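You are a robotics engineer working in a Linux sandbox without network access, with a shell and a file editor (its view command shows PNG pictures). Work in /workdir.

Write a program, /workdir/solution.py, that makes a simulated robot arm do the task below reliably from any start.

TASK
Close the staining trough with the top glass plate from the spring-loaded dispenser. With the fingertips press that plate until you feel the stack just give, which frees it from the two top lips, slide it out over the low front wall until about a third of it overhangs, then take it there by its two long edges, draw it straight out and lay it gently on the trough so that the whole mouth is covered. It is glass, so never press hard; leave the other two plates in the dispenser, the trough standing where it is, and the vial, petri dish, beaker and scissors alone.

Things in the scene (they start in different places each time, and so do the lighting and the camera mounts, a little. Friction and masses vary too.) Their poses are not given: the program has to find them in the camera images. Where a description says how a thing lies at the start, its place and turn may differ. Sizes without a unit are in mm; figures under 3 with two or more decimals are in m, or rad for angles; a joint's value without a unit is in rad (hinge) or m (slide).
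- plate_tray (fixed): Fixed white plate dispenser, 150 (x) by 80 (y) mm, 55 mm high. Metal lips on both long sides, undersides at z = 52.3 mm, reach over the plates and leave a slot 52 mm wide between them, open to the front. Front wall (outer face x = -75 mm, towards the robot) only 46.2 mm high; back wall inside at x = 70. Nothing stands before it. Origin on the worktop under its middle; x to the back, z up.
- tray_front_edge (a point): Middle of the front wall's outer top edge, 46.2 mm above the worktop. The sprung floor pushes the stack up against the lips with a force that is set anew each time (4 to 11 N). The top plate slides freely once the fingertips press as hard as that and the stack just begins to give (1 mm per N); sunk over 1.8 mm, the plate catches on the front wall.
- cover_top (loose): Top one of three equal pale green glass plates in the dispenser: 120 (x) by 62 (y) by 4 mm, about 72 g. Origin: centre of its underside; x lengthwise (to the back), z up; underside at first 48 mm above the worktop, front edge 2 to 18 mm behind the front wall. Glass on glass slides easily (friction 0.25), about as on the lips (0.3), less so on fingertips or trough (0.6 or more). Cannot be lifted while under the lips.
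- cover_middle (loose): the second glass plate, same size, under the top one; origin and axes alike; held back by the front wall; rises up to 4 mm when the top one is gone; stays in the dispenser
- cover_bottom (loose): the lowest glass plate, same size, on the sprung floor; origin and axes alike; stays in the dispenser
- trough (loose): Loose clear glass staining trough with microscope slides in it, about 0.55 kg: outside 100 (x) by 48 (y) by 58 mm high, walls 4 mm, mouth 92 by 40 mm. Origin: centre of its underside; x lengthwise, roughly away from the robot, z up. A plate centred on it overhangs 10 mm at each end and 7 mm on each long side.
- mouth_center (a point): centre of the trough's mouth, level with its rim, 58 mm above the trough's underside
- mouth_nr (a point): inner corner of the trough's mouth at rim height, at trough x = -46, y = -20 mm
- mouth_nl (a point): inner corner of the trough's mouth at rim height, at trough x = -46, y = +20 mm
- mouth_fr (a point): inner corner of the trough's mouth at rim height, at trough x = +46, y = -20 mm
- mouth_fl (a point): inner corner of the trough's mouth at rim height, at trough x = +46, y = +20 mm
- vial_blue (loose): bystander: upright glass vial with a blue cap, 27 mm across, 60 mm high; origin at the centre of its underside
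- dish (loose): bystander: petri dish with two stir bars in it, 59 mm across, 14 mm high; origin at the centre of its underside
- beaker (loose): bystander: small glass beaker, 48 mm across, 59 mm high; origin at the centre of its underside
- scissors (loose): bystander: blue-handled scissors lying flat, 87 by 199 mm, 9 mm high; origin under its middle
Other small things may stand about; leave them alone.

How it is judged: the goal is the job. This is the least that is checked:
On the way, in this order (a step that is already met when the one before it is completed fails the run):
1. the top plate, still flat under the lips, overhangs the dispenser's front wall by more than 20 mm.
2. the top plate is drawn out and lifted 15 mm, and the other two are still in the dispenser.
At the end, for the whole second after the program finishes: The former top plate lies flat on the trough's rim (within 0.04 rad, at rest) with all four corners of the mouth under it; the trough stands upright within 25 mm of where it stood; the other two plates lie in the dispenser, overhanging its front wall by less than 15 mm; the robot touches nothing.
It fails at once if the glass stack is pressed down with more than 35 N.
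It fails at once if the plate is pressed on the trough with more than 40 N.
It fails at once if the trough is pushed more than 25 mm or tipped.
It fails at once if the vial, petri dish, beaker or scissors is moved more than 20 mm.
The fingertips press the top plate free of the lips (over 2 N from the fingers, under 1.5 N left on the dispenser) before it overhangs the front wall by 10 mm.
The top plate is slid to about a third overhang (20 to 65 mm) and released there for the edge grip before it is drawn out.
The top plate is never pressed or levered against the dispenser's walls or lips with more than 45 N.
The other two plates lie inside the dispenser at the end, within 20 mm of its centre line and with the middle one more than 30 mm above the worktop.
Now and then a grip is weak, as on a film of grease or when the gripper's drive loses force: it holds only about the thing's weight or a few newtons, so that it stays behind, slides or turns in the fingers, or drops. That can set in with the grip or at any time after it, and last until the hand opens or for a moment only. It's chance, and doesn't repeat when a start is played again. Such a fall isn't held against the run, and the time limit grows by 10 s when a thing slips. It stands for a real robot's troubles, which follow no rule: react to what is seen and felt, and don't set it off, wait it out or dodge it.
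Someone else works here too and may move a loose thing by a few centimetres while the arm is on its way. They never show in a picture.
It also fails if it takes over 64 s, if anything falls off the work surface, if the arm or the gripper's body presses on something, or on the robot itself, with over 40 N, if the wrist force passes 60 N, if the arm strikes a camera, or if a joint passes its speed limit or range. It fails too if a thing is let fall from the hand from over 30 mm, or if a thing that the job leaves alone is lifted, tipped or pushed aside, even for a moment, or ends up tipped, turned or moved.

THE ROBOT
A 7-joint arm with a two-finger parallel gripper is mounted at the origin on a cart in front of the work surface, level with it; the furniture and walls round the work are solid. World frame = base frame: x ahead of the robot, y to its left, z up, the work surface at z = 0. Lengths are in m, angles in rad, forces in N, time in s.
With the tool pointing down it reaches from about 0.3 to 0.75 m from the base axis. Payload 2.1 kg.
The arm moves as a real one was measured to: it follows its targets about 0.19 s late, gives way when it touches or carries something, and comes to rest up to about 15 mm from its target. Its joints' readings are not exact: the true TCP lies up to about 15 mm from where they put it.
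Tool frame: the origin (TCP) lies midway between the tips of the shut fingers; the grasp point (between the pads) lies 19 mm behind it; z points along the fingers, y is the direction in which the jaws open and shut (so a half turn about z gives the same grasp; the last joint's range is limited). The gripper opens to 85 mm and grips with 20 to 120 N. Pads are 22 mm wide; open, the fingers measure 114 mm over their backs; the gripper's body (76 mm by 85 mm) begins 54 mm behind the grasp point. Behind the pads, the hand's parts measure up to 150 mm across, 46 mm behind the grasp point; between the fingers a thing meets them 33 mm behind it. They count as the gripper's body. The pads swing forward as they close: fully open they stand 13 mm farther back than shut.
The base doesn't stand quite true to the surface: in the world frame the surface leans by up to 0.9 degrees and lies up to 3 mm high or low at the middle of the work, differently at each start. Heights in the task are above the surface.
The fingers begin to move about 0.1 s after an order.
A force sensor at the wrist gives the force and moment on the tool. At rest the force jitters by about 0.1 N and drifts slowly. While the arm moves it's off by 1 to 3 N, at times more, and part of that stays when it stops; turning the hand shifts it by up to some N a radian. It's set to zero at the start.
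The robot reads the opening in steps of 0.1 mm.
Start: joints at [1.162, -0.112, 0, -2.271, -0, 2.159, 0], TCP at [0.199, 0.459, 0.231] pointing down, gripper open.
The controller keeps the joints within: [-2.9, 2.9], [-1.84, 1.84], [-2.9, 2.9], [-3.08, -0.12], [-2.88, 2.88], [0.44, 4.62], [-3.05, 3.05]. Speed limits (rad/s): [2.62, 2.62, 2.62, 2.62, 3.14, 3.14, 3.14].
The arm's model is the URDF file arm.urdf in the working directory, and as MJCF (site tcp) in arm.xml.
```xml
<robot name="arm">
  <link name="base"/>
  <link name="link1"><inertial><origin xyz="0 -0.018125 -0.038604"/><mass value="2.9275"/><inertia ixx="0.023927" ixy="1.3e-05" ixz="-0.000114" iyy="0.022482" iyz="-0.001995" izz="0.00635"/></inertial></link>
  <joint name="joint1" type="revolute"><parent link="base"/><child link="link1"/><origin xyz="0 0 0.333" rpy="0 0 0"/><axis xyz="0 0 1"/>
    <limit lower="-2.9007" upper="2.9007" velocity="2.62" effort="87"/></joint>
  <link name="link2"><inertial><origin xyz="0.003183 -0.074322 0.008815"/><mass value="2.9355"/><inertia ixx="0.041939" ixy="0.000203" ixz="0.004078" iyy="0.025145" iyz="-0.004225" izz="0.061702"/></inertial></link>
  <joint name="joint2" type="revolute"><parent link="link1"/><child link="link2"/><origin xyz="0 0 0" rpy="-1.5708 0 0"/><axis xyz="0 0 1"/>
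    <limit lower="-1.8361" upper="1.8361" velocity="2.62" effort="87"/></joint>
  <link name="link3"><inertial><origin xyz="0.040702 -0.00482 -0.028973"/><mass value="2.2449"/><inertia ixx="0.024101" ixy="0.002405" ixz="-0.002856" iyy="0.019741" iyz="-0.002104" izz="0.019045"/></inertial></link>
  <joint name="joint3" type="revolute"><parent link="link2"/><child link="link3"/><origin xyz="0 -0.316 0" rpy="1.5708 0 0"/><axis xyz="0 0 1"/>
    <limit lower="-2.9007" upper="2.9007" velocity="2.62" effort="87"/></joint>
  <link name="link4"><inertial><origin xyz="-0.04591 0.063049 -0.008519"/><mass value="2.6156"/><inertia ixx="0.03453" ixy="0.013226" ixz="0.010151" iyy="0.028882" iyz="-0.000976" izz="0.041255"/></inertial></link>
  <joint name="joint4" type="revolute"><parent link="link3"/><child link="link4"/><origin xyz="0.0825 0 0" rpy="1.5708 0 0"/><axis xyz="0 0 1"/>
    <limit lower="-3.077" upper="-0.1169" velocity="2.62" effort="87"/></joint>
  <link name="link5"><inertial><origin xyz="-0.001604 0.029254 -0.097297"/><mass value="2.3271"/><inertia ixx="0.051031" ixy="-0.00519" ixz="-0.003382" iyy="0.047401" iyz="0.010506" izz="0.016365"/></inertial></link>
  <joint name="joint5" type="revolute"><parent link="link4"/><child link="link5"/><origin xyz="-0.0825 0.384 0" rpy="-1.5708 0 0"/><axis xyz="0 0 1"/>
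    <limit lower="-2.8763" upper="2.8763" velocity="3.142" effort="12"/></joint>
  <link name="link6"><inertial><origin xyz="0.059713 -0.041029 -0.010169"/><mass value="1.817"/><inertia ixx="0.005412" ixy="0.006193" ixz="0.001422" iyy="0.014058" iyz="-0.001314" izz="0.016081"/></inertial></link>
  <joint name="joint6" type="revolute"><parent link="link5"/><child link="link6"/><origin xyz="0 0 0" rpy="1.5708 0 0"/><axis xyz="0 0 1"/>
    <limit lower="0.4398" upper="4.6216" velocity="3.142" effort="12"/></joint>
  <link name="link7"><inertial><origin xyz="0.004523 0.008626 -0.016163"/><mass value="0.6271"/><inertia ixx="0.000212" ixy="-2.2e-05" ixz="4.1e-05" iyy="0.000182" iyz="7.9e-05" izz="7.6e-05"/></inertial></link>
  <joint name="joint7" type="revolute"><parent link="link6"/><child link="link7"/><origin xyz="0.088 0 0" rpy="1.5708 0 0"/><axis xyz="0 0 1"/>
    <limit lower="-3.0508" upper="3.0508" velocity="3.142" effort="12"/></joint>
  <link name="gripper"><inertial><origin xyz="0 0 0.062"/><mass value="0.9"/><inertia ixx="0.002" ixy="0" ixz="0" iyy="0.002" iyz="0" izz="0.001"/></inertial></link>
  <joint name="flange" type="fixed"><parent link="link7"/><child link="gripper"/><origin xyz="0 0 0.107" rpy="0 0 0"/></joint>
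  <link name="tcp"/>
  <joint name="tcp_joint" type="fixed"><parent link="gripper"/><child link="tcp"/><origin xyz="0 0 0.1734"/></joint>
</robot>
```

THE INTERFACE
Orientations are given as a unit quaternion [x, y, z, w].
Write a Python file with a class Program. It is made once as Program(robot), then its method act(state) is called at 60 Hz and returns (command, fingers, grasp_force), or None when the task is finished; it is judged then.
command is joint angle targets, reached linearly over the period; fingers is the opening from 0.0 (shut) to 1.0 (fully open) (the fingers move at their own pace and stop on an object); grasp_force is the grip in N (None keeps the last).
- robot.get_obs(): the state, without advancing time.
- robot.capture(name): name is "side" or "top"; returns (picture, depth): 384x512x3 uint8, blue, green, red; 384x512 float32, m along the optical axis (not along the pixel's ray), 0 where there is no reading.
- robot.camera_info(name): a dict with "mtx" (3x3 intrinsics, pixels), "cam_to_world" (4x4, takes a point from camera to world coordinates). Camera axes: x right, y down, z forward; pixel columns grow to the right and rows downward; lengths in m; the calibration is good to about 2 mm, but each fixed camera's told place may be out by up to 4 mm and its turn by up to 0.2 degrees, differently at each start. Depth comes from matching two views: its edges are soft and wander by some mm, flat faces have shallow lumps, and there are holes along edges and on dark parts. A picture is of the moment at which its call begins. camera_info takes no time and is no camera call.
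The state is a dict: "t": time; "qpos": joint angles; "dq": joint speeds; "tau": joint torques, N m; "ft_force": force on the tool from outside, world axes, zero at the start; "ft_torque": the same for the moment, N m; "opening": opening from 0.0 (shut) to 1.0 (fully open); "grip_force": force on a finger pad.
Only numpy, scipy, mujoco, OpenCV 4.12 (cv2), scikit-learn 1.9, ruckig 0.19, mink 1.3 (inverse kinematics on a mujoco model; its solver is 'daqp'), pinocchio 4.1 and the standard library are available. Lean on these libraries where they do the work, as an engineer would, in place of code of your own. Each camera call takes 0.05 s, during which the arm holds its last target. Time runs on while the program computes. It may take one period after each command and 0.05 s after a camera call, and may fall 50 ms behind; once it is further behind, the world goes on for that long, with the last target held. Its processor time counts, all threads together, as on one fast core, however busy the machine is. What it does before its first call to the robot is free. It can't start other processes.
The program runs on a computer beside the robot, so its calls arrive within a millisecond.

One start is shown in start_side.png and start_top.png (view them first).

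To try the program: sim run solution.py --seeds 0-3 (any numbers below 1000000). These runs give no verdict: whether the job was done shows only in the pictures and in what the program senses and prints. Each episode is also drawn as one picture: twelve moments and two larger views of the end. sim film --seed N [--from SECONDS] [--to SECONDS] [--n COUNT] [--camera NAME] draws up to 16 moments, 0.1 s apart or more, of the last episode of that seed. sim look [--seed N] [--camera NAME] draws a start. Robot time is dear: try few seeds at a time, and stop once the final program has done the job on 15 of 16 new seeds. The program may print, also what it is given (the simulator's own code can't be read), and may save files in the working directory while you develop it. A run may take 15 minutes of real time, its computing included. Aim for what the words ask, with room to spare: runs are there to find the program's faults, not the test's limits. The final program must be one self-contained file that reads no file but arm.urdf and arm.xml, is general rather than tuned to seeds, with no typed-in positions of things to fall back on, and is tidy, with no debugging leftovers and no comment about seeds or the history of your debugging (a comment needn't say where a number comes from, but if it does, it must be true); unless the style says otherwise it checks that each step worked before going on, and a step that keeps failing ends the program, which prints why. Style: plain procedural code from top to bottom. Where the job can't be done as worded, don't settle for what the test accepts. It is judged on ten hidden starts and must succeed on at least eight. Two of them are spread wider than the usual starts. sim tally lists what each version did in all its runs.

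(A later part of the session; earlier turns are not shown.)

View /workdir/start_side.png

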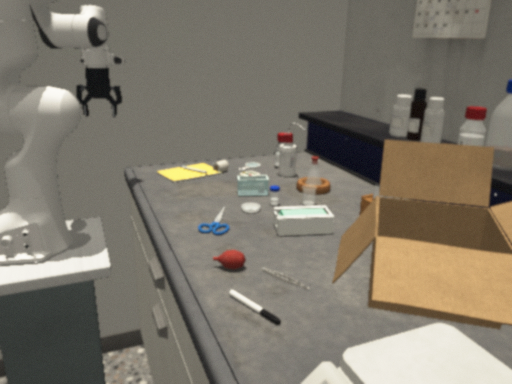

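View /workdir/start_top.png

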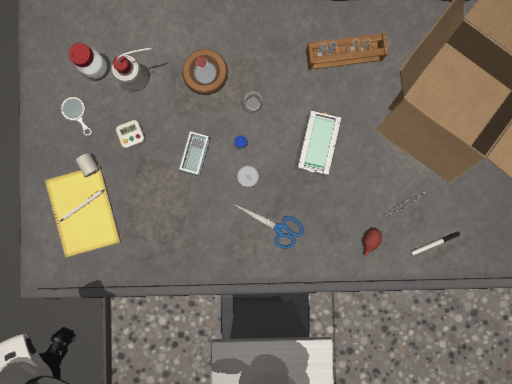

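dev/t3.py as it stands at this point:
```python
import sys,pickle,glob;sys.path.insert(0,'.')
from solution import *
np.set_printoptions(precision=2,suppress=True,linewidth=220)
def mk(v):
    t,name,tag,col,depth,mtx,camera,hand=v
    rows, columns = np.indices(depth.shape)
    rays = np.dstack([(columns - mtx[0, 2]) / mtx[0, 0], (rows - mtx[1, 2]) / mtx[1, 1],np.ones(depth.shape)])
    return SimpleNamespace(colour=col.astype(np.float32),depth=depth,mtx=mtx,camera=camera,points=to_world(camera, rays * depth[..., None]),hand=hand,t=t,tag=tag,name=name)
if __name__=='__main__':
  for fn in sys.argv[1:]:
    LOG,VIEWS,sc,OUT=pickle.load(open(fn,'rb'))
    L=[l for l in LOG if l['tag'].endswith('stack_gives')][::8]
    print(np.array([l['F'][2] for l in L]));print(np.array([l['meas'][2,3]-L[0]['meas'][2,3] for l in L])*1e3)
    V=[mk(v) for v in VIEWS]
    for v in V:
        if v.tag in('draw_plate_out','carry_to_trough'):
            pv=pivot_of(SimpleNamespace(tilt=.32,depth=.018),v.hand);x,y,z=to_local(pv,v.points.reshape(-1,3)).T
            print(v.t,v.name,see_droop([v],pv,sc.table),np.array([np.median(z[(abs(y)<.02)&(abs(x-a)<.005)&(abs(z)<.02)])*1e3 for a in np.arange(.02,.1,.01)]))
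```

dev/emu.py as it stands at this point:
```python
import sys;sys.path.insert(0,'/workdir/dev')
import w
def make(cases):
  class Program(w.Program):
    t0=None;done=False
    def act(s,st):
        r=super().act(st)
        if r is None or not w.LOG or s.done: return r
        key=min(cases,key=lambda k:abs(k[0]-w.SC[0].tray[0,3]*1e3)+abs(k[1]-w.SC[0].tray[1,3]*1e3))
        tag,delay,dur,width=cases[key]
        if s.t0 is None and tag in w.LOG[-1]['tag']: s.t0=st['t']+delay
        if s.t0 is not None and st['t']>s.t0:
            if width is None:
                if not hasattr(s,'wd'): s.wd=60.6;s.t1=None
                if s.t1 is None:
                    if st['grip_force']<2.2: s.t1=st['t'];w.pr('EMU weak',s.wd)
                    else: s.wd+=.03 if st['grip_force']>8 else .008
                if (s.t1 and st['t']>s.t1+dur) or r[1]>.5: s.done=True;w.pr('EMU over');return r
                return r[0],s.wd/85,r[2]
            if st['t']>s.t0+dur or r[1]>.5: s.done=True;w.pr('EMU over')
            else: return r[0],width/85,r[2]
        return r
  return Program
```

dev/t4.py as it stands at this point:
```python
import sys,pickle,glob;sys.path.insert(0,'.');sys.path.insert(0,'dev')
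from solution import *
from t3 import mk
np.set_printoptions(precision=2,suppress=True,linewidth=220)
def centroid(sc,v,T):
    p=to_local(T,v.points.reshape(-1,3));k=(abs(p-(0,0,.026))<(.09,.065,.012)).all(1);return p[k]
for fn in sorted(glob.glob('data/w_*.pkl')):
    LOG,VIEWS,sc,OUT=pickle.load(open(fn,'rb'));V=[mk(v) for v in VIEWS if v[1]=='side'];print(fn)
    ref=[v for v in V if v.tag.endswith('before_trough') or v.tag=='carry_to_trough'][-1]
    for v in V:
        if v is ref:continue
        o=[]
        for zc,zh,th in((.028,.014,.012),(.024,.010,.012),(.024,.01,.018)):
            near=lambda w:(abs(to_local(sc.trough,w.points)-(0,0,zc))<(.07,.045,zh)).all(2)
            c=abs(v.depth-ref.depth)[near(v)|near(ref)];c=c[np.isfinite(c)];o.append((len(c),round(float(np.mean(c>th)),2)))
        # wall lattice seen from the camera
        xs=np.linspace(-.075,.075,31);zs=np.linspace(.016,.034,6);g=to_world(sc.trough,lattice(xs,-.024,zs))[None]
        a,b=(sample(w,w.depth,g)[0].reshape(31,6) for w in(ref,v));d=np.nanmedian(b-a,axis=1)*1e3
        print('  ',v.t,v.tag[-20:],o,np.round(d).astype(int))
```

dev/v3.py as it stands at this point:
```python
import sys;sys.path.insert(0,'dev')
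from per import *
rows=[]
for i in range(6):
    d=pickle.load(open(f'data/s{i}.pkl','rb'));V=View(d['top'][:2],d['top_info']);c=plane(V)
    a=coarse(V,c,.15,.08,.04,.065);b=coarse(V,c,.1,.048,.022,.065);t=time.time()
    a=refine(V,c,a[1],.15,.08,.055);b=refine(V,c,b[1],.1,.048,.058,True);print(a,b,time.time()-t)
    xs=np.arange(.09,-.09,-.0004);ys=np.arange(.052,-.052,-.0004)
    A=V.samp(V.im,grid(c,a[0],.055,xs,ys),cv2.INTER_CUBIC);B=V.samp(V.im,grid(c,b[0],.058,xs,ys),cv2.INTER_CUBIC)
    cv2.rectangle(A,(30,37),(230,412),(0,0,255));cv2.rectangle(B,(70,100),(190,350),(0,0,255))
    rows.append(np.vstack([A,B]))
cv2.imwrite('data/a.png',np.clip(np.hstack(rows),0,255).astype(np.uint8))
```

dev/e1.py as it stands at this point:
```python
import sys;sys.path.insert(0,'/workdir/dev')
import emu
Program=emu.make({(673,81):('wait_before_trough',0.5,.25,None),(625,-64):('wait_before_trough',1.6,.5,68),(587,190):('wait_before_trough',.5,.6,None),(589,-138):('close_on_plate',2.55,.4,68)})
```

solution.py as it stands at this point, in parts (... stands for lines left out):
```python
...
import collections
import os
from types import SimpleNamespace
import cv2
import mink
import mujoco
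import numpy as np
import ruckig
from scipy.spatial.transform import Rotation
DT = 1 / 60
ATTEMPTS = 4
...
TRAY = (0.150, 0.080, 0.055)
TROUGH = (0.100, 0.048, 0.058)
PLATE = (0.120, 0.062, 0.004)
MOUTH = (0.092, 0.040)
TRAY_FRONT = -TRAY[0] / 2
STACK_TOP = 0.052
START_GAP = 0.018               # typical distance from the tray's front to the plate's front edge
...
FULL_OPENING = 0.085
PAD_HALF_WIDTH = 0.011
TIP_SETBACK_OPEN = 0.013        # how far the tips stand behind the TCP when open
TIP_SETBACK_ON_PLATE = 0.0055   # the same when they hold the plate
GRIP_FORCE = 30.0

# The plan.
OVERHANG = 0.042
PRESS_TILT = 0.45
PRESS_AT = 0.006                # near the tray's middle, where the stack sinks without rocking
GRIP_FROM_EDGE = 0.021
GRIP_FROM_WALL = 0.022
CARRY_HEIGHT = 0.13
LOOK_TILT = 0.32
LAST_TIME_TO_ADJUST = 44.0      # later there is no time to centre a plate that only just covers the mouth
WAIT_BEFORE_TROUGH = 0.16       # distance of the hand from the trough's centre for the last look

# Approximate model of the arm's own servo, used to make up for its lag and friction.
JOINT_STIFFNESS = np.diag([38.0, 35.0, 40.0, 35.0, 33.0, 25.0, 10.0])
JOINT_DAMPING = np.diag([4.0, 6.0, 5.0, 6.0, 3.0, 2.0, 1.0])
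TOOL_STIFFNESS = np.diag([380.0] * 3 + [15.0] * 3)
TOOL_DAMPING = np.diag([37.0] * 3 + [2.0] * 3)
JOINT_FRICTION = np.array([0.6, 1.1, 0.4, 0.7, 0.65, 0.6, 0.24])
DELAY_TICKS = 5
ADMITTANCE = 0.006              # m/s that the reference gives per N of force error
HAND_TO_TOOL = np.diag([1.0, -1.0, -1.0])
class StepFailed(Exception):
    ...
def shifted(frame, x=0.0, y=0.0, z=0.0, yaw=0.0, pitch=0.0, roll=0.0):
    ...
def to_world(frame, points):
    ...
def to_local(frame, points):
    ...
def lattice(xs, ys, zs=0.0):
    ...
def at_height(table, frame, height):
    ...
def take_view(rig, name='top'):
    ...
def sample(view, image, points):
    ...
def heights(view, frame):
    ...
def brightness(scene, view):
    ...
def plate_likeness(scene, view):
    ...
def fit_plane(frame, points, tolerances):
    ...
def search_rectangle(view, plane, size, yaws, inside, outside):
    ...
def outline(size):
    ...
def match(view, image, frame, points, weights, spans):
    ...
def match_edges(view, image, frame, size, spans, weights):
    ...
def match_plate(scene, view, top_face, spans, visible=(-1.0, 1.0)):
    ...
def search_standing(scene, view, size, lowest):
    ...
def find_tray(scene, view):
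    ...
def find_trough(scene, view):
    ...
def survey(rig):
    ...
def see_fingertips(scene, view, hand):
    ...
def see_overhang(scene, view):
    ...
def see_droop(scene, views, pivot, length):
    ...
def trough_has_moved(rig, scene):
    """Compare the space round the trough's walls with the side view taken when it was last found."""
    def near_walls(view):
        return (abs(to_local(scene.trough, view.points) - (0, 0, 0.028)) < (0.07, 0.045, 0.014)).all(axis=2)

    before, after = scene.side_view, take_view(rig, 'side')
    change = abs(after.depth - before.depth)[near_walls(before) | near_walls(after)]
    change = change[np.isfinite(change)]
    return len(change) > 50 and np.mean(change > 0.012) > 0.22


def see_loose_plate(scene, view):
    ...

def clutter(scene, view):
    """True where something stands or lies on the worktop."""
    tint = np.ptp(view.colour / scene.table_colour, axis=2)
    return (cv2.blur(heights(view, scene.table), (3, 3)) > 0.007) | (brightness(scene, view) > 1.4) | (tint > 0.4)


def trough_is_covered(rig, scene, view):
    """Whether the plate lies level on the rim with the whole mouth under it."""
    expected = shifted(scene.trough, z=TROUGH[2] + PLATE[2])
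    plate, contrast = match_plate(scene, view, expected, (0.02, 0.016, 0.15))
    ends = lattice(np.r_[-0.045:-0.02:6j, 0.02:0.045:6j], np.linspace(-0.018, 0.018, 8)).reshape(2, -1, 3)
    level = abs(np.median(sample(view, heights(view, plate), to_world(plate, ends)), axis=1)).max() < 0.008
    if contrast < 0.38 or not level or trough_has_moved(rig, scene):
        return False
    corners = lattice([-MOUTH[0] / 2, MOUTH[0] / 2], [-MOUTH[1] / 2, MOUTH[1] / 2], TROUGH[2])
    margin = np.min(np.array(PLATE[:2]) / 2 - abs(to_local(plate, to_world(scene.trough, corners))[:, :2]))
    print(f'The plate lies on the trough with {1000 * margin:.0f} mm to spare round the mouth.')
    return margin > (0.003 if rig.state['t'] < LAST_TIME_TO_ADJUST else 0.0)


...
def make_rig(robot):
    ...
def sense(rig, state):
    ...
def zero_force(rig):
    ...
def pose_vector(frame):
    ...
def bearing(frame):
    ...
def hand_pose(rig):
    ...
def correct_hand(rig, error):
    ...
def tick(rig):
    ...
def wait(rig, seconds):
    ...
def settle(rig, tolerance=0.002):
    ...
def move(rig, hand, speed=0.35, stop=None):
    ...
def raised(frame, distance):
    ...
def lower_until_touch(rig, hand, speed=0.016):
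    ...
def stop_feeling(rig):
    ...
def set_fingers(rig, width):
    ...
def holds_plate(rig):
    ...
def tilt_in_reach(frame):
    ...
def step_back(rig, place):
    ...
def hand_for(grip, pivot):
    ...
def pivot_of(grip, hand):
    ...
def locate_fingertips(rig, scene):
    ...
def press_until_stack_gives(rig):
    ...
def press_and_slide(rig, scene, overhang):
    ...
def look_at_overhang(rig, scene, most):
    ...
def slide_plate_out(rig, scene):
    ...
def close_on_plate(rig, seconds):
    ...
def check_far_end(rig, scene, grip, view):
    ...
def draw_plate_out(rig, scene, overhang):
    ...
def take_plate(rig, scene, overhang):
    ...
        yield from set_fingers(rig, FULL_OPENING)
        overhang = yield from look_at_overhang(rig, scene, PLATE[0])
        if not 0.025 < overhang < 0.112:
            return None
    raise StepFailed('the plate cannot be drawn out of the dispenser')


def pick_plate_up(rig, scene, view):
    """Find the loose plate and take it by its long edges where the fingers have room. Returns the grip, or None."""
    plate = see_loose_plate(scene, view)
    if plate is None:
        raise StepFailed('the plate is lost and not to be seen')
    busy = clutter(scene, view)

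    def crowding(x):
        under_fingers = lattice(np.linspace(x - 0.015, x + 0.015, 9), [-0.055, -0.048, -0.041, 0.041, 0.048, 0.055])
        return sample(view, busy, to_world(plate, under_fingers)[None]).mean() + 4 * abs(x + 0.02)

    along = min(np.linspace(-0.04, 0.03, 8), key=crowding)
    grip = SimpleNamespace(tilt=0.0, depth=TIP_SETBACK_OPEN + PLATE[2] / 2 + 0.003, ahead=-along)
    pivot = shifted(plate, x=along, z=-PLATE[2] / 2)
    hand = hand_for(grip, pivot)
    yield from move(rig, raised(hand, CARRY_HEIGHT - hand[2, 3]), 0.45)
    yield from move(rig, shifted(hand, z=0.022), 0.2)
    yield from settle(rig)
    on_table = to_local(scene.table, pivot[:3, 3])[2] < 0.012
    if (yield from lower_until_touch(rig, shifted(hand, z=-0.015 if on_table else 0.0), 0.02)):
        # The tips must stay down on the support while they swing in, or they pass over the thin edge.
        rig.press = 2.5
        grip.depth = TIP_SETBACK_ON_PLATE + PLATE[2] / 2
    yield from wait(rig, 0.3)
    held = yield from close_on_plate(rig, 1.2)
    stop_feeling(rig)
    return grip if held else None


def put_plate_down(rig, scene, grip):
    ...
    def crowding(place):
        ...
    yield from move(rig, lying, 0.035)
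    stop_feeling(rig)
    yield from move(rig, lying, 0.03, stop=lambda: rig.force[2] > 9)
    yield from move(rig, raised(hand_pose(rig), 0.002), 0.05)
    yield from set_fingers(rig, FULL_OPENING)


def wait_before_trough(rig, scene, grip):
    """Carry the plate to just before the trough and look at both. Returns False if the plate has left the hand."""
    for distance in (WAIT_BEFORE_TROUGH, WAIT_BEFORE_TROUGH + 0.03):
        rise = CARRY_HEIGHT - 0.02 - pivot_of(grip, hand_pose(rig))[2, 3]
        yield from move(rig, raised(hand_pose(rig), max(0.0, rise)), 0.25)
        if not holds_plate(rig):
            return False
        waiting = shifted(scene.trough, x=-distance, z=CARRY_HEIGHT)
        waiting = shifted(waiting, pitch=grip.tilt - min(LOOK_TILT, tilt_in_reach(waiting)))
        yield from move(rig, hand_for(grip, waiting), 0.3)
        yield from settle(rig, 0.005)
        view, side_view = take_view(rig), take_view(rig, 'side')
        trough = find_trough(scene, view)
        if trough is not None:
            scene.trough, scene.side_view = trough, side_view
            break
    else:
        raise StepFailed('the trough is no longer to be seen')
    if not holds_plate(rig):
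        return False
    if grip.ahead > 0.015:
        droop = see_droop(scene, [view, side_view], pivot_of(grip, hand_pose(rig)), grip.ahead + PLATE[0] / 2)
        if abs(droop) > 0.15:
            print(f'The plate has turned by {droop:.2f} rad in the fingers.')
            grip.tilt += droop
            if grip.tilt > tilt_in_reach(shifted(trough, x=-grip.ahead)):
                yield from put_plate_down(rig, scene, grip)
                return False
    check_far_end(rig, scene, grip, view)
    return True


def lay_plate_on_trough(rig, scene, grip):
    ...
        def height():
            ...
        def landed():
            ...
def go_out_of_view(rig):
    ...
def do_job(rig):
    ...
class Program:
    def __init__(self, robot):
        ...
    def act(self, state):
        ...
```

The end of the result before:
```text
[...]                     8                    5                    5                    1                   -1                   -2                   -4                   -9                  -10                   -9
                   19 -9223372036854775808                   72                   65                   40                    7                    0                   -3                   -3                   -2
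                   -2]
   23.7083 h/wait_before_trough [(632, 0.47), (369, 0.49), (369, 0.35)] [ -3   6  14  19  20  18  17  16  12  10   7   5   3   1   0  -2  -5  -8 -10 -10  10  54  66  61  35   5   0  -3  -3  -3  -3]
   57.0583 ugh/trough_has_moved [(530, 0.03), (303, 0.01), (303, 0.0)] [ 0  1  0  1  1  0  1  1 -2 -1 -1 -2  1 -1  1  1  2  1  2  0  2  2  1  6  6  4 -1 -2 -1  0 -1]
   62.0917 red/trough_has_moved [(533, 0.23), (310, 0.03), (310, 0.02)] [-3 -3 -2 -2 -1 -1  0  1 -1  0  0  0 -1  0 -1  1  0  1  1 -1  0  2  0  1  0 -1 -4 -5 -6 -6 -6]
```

```bash
cd /workdir; python - <<'E'
import pickle,sys;sys.path.insert(0,'.');sys.path.insert(0,'dev')
from solution import *
from t3 import mk
LOG,VIEWS,sc,OUT=pickle.load(open('data/w_673_81.pkl','rb'))
for v in VIEWS:
    if v[1]=='top':
        T=find_trough(sc,mk(v));print(v[0],None if T is None else np.round(pose_vector(T)*1e3))
E
sim film --seed 0 --from 23.5 --to 53 --n 16 --camera top; ls -t pics | head -2
```

```text
0.0 [ 547. -135.    3. -200.    2.    8.]
2.525 [ 547. -135.    3. -200.    2.    8.]
14.6583 [ 547. -135.    3. -200.    2.    8.]
21.0417 [ 547. -135.    3. -200.    2.    8.]
23.7083 [ 547. -135.    3. -200.    2.    8.]
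34.6 [ 560. -139.    3.  190.   -1.    8.]
44.6917 [ 560. -139.    3.  229.   -1.    8.]
54.5667 [ 560. -139.    3.  229.   -1.    8.]
62.0917 None
picture: /workdir/pics/part_3_0.png
part_3_0.png
part_2_2.png
```

```bash
cd /workdir; sim film --seed 0 --from 23.7 --to 27.5 --n 16 --camera side; ls -t pics | head -1
```

View /workdir/pics/part_4_0.png

```text
picture: /workdir/pics/part_4_0.png
part_4_0.png
```

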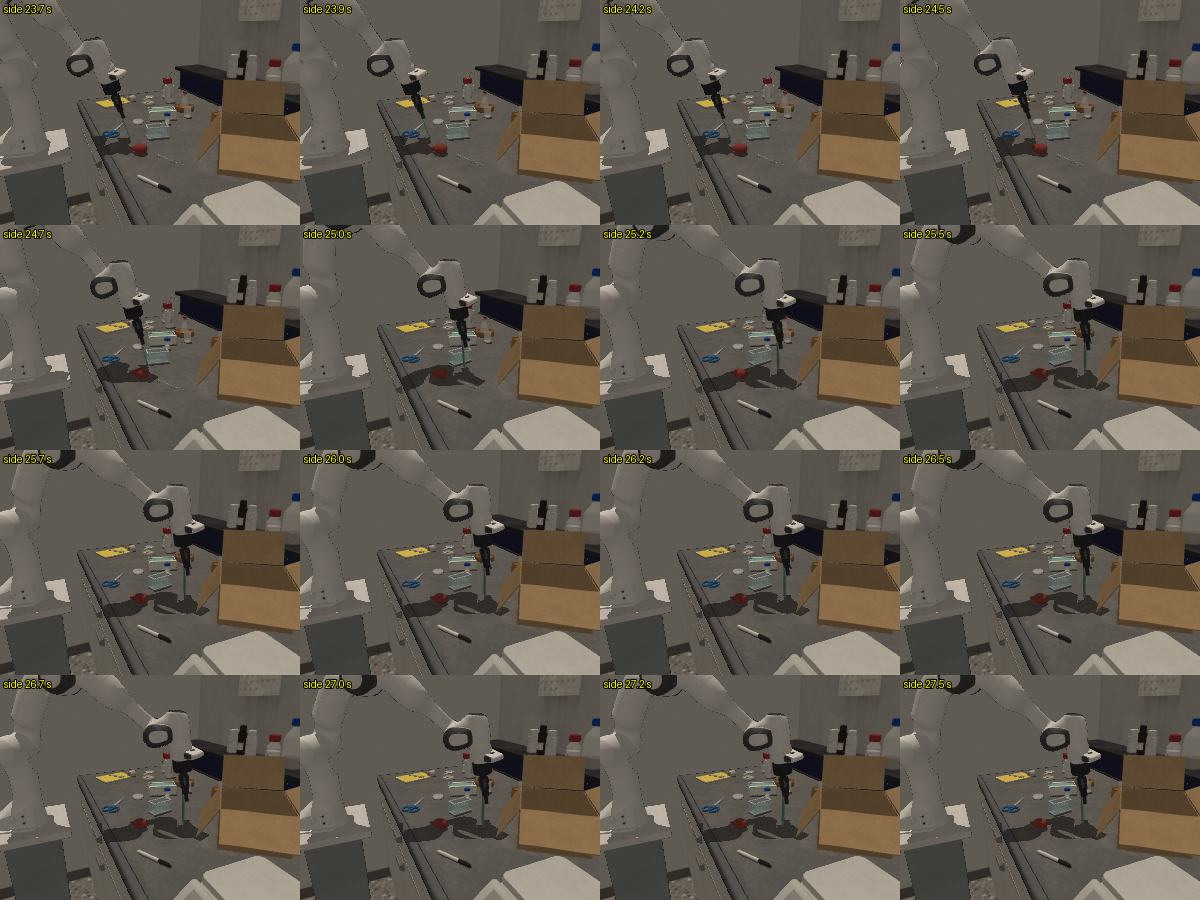

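```bash
cd /workdir; python - <<'E'
s=open('solution.py').read()
def rep(a,b):
    global s
    assert s.count(a)==1,a
    s=s.replace(a,b)
def between(a,b,new):
    global s
    i=s.index(a);j=s.index(b,i);s=s[:i]+new+s[j:]
rep("- (0, 0, 0.028)) < (0.07, 0.045, 0.014))","- (0, 0, 0.024)) < (0.07, 0.045, 0.01))")
rep("> 0.012) > 0.22","> 0.012) > 0.2")
rep("    return margin > (0.003 if rig.state['t'] < LAST_TIME_TO_ADJUST else 0.0)\n","    return margin > 0.002\n")
between("LAST_TIME_TO_ADJUST =","WAIT_BEFORE_TROUGH =","")
rep("CARRY_HEIGHT = 0.13\n","CARRY_HEIGHT = 0.14\nHANGING_HEIGHT = 0.19           # carries a plate that hangs from the fingers clear over everything\n")
rep("CARRY_HEIGHT - 0.02 - pivot","CARRY_HEIGHT - 0.01 - pivot")
between("    tint = np.ptp(","def trough_is_covered",'''    grey = brightness(scene, view).astype(np.float32)
    tint = np.ptp(view.colour / scene.table_colour, axis=2)
    thin = abs(grey - cv2.medianBlur(grey, 5)) > 0.15
    raised_up = cv2.blur(heights(view, scene.table), (3, 3)) > 0.007
    return raised_up | thin | (grey > 1.4) | (tint > 0.4)


''')
between("def pick_plate_up","def wait_before_trough",'''def grip_places(scene, view, plate):
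    """Places along a loose plate, best first by the room there is for the fingers and the knuckles."""
    busy, height = clutter(scene, view), heights(view, plate)

    def crowding(x):
        xs = np.linspace(x - 0.016, x + 0.016, 9)
        fingers = lattice(xs, np.outer([-1, 1], [0.041, 0.048, 0.055]).ravel())
        knuckles = lattice(np.linspace(x - 0.04, x + 0.015, 12), np.linspace(-0.08, 0.08, 33), 0.05)
        return (sample(view, busy, to_world(plate, fingers)[None]).mean() + 4 * abs(x + 0.02)
                + sample(view, height > 0.035, to_world(plate, knuckles)[None]).max())

    return sorted(np.linspace(-0.04, 0.04, 7), key=crowding)


def pick_plate_up(rig, scene, view):
    """Find the loose plate and take it by its long edges. Returns the grip, or None."""
    plate = see_loose_plate(scene, view)
    if plate is None:
        raise StepFailed('the plate is lost and not to be seen')
    on_table = to_local(scene.table, plate[:3, 3])[2] < 0.014
    lean = np.arcsin(plate[2, 0])
    tilt = np.clip(min(0.22, tilt_in_reach(shifted(plate, x=-0.04))) - lean, 0.0, 0.22)
    corner = PAD_HALF_WIDTH * np.tan(tilt)
    for attempt, along in enumerate(grip_places(scene, view, plate)[:3]):
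        grip = SimpleNamespace(tilt=tilt, depth=TIP_SETBACK_OPEN + PLATE[2] / 2 + 0.002, ahead=-along)
        hand = hand_for(grip, shifted(plate, x=along, z=-PLATE[2] / 2))
        if attempt == 0:
            yield from move(rig, raised(hand, CARRY_HEIGHT - hand[2, 3]), 0.45)
        yield from move(rig, raised(hand, 0.025), 0.2)
        yield from settle(rig)
        touched = yield from lower_until_touch(rig, raised(hand, -0.015 if on_table else 0.0), 0.02)
        if hand_pose(rig)[2, 3] > hand[2, 3] + corner + 0.011:
            yield from move(rig, raised(hand_pose(rig), 0.02), 0.2)
            continue
        if touched:
            # The tips must stay down on the support while they swing in, or they pass over the thin edge.
            rig.press = 3.0
            grip.depth = TIP_SETBACK_ON_PLATE + PLATE[2] / 2 - corner
        yield from wait(rig, 0.3)
        held = yield from close_on_plate(rig, 1.2)
        stop_feeling(rig)
        return grip if held else None
    raise StepFailed('there is no room for the fingers beside the plate')


def free_spot(rig, scene):
    """A nearby clear stretch of worktop: a frame at its far end, x away from the robot."""
    busy = clutter(scene, scene.first_view)
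    area = lattice(np.linspace(-0.16, 0.02, 46), np.linspace(-0.07, 0.07, 36))

    def crowding(place):
        points = to_world(place, area)
        near_trough = (abs(to_local(scene.trough, points)[:, :2]) < (0.07, 0.045)).all(axis=1)
        taken = sample(scene.first_view, busy, points[None]).mean() + near_trough.mean()
        return taken + 0.005 * np.linalg.norm(place[:3, 3] - rig.measured[:3, 3])

    return min((shifted(shifted(scene.table, yaw=turn), x=distance)
                for turn in np.arange(-0.7, 0.71, 0.04) for distance in np.arange(0.54, 0.73, 0.03)), key=crowding)


def put_plate_down(rig, scene, grip):
    """Stand a hanging plate's low end on a free spot, swing the plate flat about it, and let go."""
    spot, length = free_spot(rig, scene), grip.ahead + PLATE[0] / 2
    tilt = min(0.65, grip.tilt - 0.3)
    droop = grip.tilt - tilt

    def hand_at(back, height, lean):
        return shifted(shifted(spot, x=-back, z=height, pitch=-lean), z=-grip.depth)

    back = length * np.cos(droop)
    yield from move(rig, raised(hand_pose(rig), HANGING_HEIGHT - CARRY_HEIGHT), 0.25)
    yield from move(rig, hand_at(back, HANGING_HEIGHT, tilt), 0.35)
    yield from move(rig, hand_at(back, length * np.sin(droop) + 0.025, tilt), 0.2)
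    yield from settle(rig, 0.004)
    yield from lower_until_touch(rig, hand_at(back, 0.025, tilt), 0.03)
    # The hand goes back a little farther than the arc, so that the worktop's friction helps the turn.
    for step, angle in enumerate(np.linspace(droop, 0.27, 4)[1:], 1):
        back = length * np.cos(angle) + 0.01 * step
        lean = min(tilt, angle, tilt_in_reach(shifted(spot, x=-back)))
        yield from move(rig, hand_at(back, length * np.sin(angle), lean), 0.06)
    yield from move(rig, hand_at(back, 0.008, lean), 0.02, stop=lambda: rig.force[2] > 7)
    if to_local(scene.table, pivot_of(grip, hand_pose(rig))[:3, 3])[2] > 0.03:
        raise StepFailed('the plate cannot be put down flat')
    yield from move(rig, raised(hand_pose(rig), 0.002), 0.05)
    yield from set_fingers(rig, FULL_OPENING)


''')
open('solution.py','w').write(s)
E
cat > dev/t5.py <<'E'
import sys,pickle,glob,time;sys.path.insert(0,'.');sys.path.insert(0,'dev')
from solution import *
ims=[]
for fn in sorted(glob.glob('data/w_*.pkl'))[:6]:
    LOG,VIEWS,sc,OUT=pickle.load(open(fn,'rb'));v=sc.first_view
    t=time.time();sp=free_spot(SimpleNamespace(measured=shifted(sc.trough,x=-.16)),sc);print(time.time()-t)
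    im=v.colour.astype(np.uint8);im[clutter(sc,v),2]=255
    p=to_local(v.camera,to_world(sp,[[.02,.07,0],[.02,-.07,0],[-.16,-.07,0],[-.16,.07,0]]))@v.mtx.T
    cv2.polylines(im,[(p[:,:2]/p[:,2:]).astype(np.int32)],True,(0,255,0));ims.append(im)
cv2.imwrite('data/a.png',np.vstack([np.hstack(ims[:3]),np.hstack(ims[3:])]))
E
OMP_NUM_THREADS=1 python dev/t5.py
```

View /workdir/data/a.png

```text
0.0941472053527832
0.1153266429901123
0.11716198921203613
0.07425117492675781
0.14353060722351074
0.1092827320098877
```

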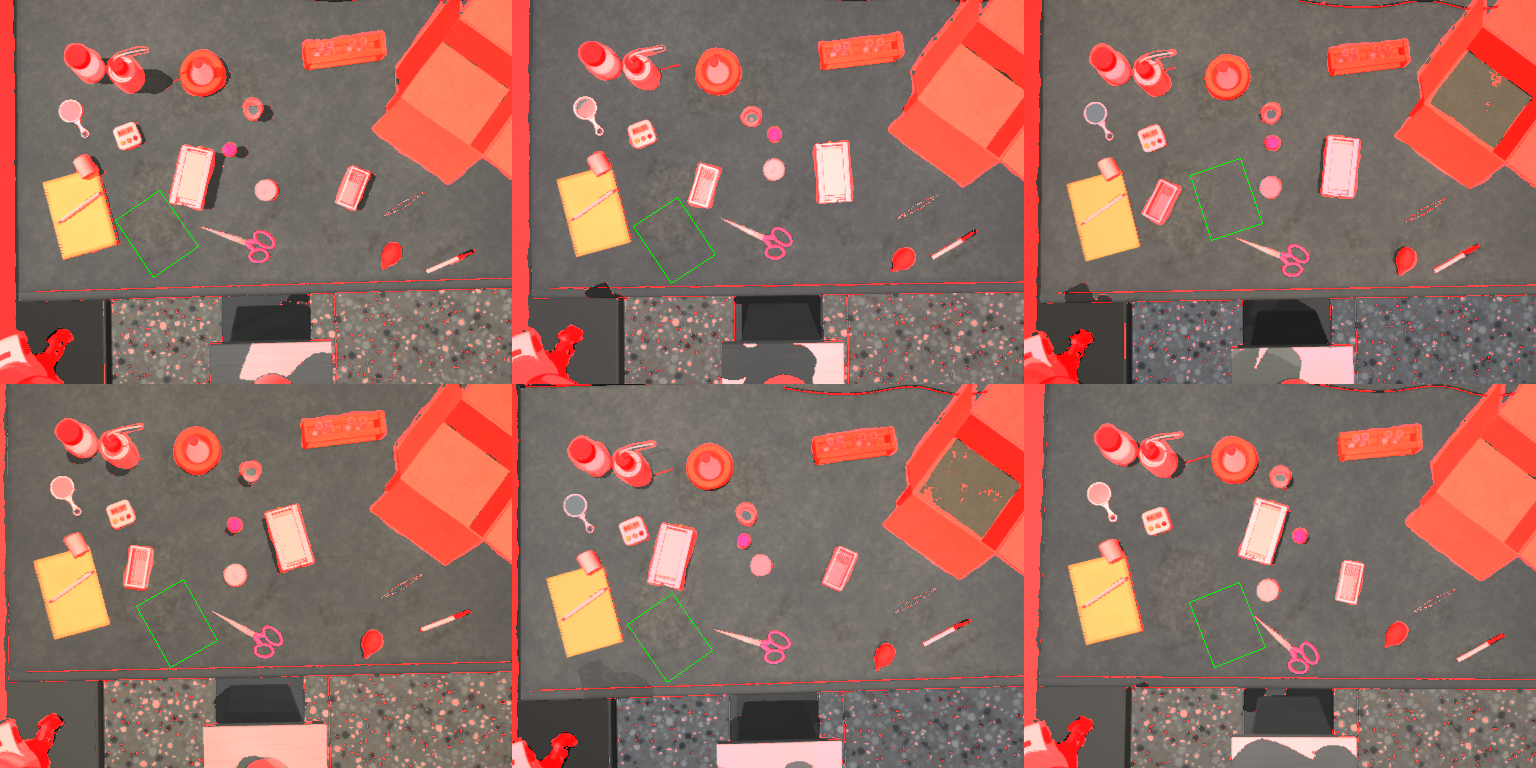

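```bash
cd /workdir; sed -i 's/tilt = min(0.65, grip.tilt - 0.3)/tilt = min(0.6, grip.tilt - 0.3)/' solution.py
cat > dev/e1.py <<'E'
import sys;sys.path.insert(0,'/workdir/dev')
import emu
Program=emu.make({(673,81):('wait_before_trough',0.5,.25,None),(625,259):('wait_before_trough',2.2,.5,68),(587,190):('wait_before_trough',.5,.6,None),(612,-130):('wait_before_trough',.5,.03,None)})
E
time sim run dev/e1.py --seeds 0,2,4,5 | grep -v -E 'contrast'
```

```text
seed 0: ran (62.6 s, 1.33 s of it while the program computed)
  peaks (forces smoothed over 0.04 s; joint_speed as a share of its limit): {'wrist_N': 28.73, 'joint_speed': 0.65}
  printed:
    0.0     find_trough [ 547.3 -135.2    3.  -200.     2.3    7.5]
    0.0     survey [ 673.6   81.9    4.6 -294.     3.     7.3]
    2.5     correct_hand (array([-8.5,  3.8,  0. ]), array([-8. ,  4.8,  0. ]))
    10.0     correct_hand (array([ 0.3,  0.1, -2.7]), array([-7.7,  4.9, -2.7]))
    10.0 The stack gives at 11.0 N.
    14.7     match_plate (array([-0.,  2.,  0.]), '0.89')
    14.7 The plate overhangs by 40 mm.
    18.3     correct_hand (array([-0.1, -0.3, -0. ]), array([-7.8,  4.5, -2.7]))
    19.7 The plate did not come with the fingers.
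    22.3     match_plate (array([ 0. ,  2.5, -0. ]), '0.86')
    22.3 The plate overhangs by 40 mm.
    26.3     correct_hand (array([-0.2, -0.5, -0. ]), array([-8.1,  4. , -2.7]))
    29.0     match_plate (array([ 0. ,  1.7, -0. ]), '0.97')
    29.0     correct_hand (array([0.5, 1.6, 0. ]), array([-7.2,  5.5, -2.7]))
    30.2 EMU weak 61.69800000000006
    30.4 EMU over
    31.6     find_trough [ 547.3 -135.2    3.  -200.     2.3    7.5]
    31.6     see_droop 1.571
    31.6 The plate has turned by 1.57 rad in the fingers.
    41.6 Looking for the plate.
    44.0     match_plate (array([-10. ,   7.5,  -0. ]), '0.25')
    44.0     match_plate (array([ 2.4, -0.5,  0. ]), '0.62')
    44.0     see_loose_plate [434.8 201.8   9.7  15.    0.6   7.8]
    53.5     find_trough [ 547.3 -135.2    3.  -200.     2.3    7.5]
    53.5     see_droop 0.053
    53.5     match_plate (array([-6. , -1.2,  0. ]), '0.78')
    53.5     correct_hand (array([-0.2, -1.2, -0. ]), array([-7.1,  4.3, -2.7]))
    55.8     trough_has_moved False
    60.8     match_plate (array([ 1.1,  1.7, -0. ]), '0.81')
    60.8     trough_has_moved False
    60.8 The plate lies on the trough with 9 mm to spare round the mouth.
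    /workdir/data/w_673_81.pkl
seed 2: ran (45.68 s, 1.27 s of it while the program computed)
  peaks (forces smoothed over 0.04 s; joint_speed as a share of its limit): {'wrist_N': 9.53, 'joint_speed': 0.6}
  printed:
    0.0     find_trough [ 547.5 -218.5   -0.8 -410.     1.3   12.9]
    0.0     survey [ 587.6  190.1    4.4 -246.    -0.8   12.9]
    2.5     correct_hand (array([-7.9,  3.2,  0. ]), array([-6.6,  5.5,  0. ]))
    9.2     correct_hand (array([-0. , -0. ,  0.1]), array([-6.6,  5.5,  0.1]))
    9.2 The stack gives at 8.3 N.
    14.0     match_plate (array([-0.3,  0.8, -0. ]), '0.85')
    14.0 The plate overhangs by 40 mm.
    17.6     correct_hand (array([-0., -0., -0.]), array([-6.6,  5.5,  0.1]))
    20.4     match_plate (array([0.3, 1.5, 0. ]), '0.87')
    20.4     correct_hand (array([0.4, 1.5, 0. ]), array([-5.6,  6.6,  0.1]))
    21.6 EMU weak 61.69800000000006
    22.2 EMU over
    23.4     find_trough [ 547.5 -218.5   -0.8 -410.     1.3   12.9]
    23.4 Looking for the plate.
    26.4     match_plate (array([-10.5,   7.7,  -0. ]), '0.25')
    26.4     match_plate (array([1.7, 1.7, 0. ]), '0.49')
    26.4     see_loose_plate [ 397.1  124.     8.4 -748.9    5.5   11.7]
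    36.6     find_trough [ 547.5 -218.5   -0.8 -410.     1.3   12.9]
    36.6     see_droop -0.035
    36.6     match_plate (array([-6.8, -1.2, -0. ]), '0.63')
    36.6     correct_hand (array([-0.5, -1.1, -0. ]), array([-5.6,  5.4,  0.1]))
    38.9     trough_has_moved False
    43.8     match_plate (array([1.5, 2.5, 0. ]), '0.75')
    43.8     trough_has_moved False
    43.8 The plate lies on the trough with 8 mm to spare round the mouth.
    /workdir/data/w_587_190.pkl
seed 4: ran (44.43 s, 1.2 s of it while the program computed)
  peaks (forces smoothed over 0.04 s; joint_speed as a share of its limit): {'wrist_N': 10.16, 'joint_speed': 0.58}
  printed:
    0.0     find_trough [ 582.  -163.2   -4.7 -454.     9.5   -7. ]
    0.0     survey [ 625.9  259.9   -6.1 -254.    10.7   -4.9]
    2.5     correct_hand (array([-15.3,   0.5,   0.2]), array([-14. ,   6.3,   0.2]))
    9.1     correct_hand (array([  0.9,   2.1, -12.4]), array([-12.4,   7.9, -12.2]))
    9.1 The stack gives at 9.6 N.
    13.8     match_plate (array([1.2, 2.8, 0. ]), '0.76')
    13.8 The plate overhangs by 35 mm.
    17.3     correct_hand (array([-0.1, -0.5,  0. ]), array([-12.7,   7.5, -12.2]))
    20.2     match_plate (array([-0.3,  3.7,  0. ]), '0.72')
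    20.2     correct_hand (array([ 0.9,  3.6, -0. ]), array([ -9.9,   9.9, -12.2]))
    22.9 EMU over
    23.3     find_trough [ 581.9 -162.9   -4.7 -450.     9.6   -6.9]
    23.3 Looking for the plate.
    26.3     match_plate (array([-10.,  -6.,   0.]), '0.25')
    26.3     match_plate (array([ 0.3,  0. , -0. ]), '0.39')
    26.3     see_loose_plate [ 474.3  -57.     0.3 -485.     9.3   -7.3]
    35.5     find_trough [ 582.  -163.2   -4.7 -454.     9.5   -7. ]
    35.5     see_droop 0.136
    35.5     match_plate (array([-6.2, -6.5, -0. ]), '0.59')
    35.5     correct_hand (array([-2.8, -5.8,  0.1]), array([-11.3,   3.6, -12.2]))
    37.7     trough_has_moved False
    42.7     match_plate (array([2.8, 1.5, 0. ]), '0.70')
    42.7     trough_has_moved False
    42.7 The plate lies on the trough with 9 mm to spare round the mouth.
    /workdir/data/w_625_259.pkl
seed 5: ran (52.23 s, 1.2 s of it while the program computed)
  peaks (forces smoothed over 0.04 s; joint_speed as a share of its limit): {'wrist_N': 11.02, 'joint_speed': 0.68}
  printed:
    0.0     find_trough [ 533.7  328.     4.  -479.     6.5   10.9]
    0.0     survey [ 612.7 -130.7   -1.8 -131.     2.4   12.5]
    2.8     correct_hand (array([-11. ,   7.6,   0.1]), array([-12.4,   5. ,   0.1]))
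    8.5     correct_hand (array([ 0.3, -0.4, -3.6]), array([-12. ,   4.7,  -3.5]))
    8.5 The stack gives at 7.0 N.
    13.3     match_plate (array([ 1.2, -1.5, -0. ]), '0.75')
    13.3 The plate overhangs by 41 mm.
    16.9     correct_hand (array([0.1, 0.6, 0. ]), array([-12. ,   5.4,  -3.5]))
    19.6     match_plate (array([4. , 0.3, 0. ]), '0.72')
    19.6     correct_hand (array([0. , 0.3, 0. ]), array([-12.1,   5.7,  -3.5]))
    20.8 EMU weak 61.69800000000006
    20.9 EMU over
    23.1     find_trough [ 533.7  328.     4.  -479.     6.5   10.9]
    23.1     see_droop 1.320
    23.1 The plate has turned by 1.32 rad in the fingers.
    31.5 Looking for the plate.
    34.0     match_plate (array([-10. ,   5.2,  -0. ]), '0.24')
    34.0     match_plate (array([ 0.8, -0.8, -0. ]), '0.39')
    34.0     see_loose_plate [536.5 163.5   6.  310.   -3.2  12.3]
    43.2     find_trough [ 533.7  328.     4.  -479.     6.5   10.9]
    43.2     see_droop 0.024
    43.2     match_plate (array([-7.5,  4.9,  0. ]), '0.49')
    43.2     correct_hand (array([2.3, 4.3, 0.1]), array([-7.4,  7.2, -3.4]))
    45.5     trough_has_moved False
    50.5     match_plate (array([0., 0., 0.]), '0.65')
    50.5     trough_has_moved False
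    50.5 The plate lies on the trough with 11 mm to spare round the mouth.
    /workdir/data/w_612_-130.pkl
seed 0 drawn, picture: /workdir/pics/film_29_0.png
seed 2 drawn, picture: /workdir/pics/film_29_2.png
seed 4 drawn, picture: /workdir/pics/film_29_4.png
seed 5 drawn, picture: /workdir/pics/film_29_5.png
4 run

real	3m29.635s
user	0m0.039s
sys	0m0.004s
```

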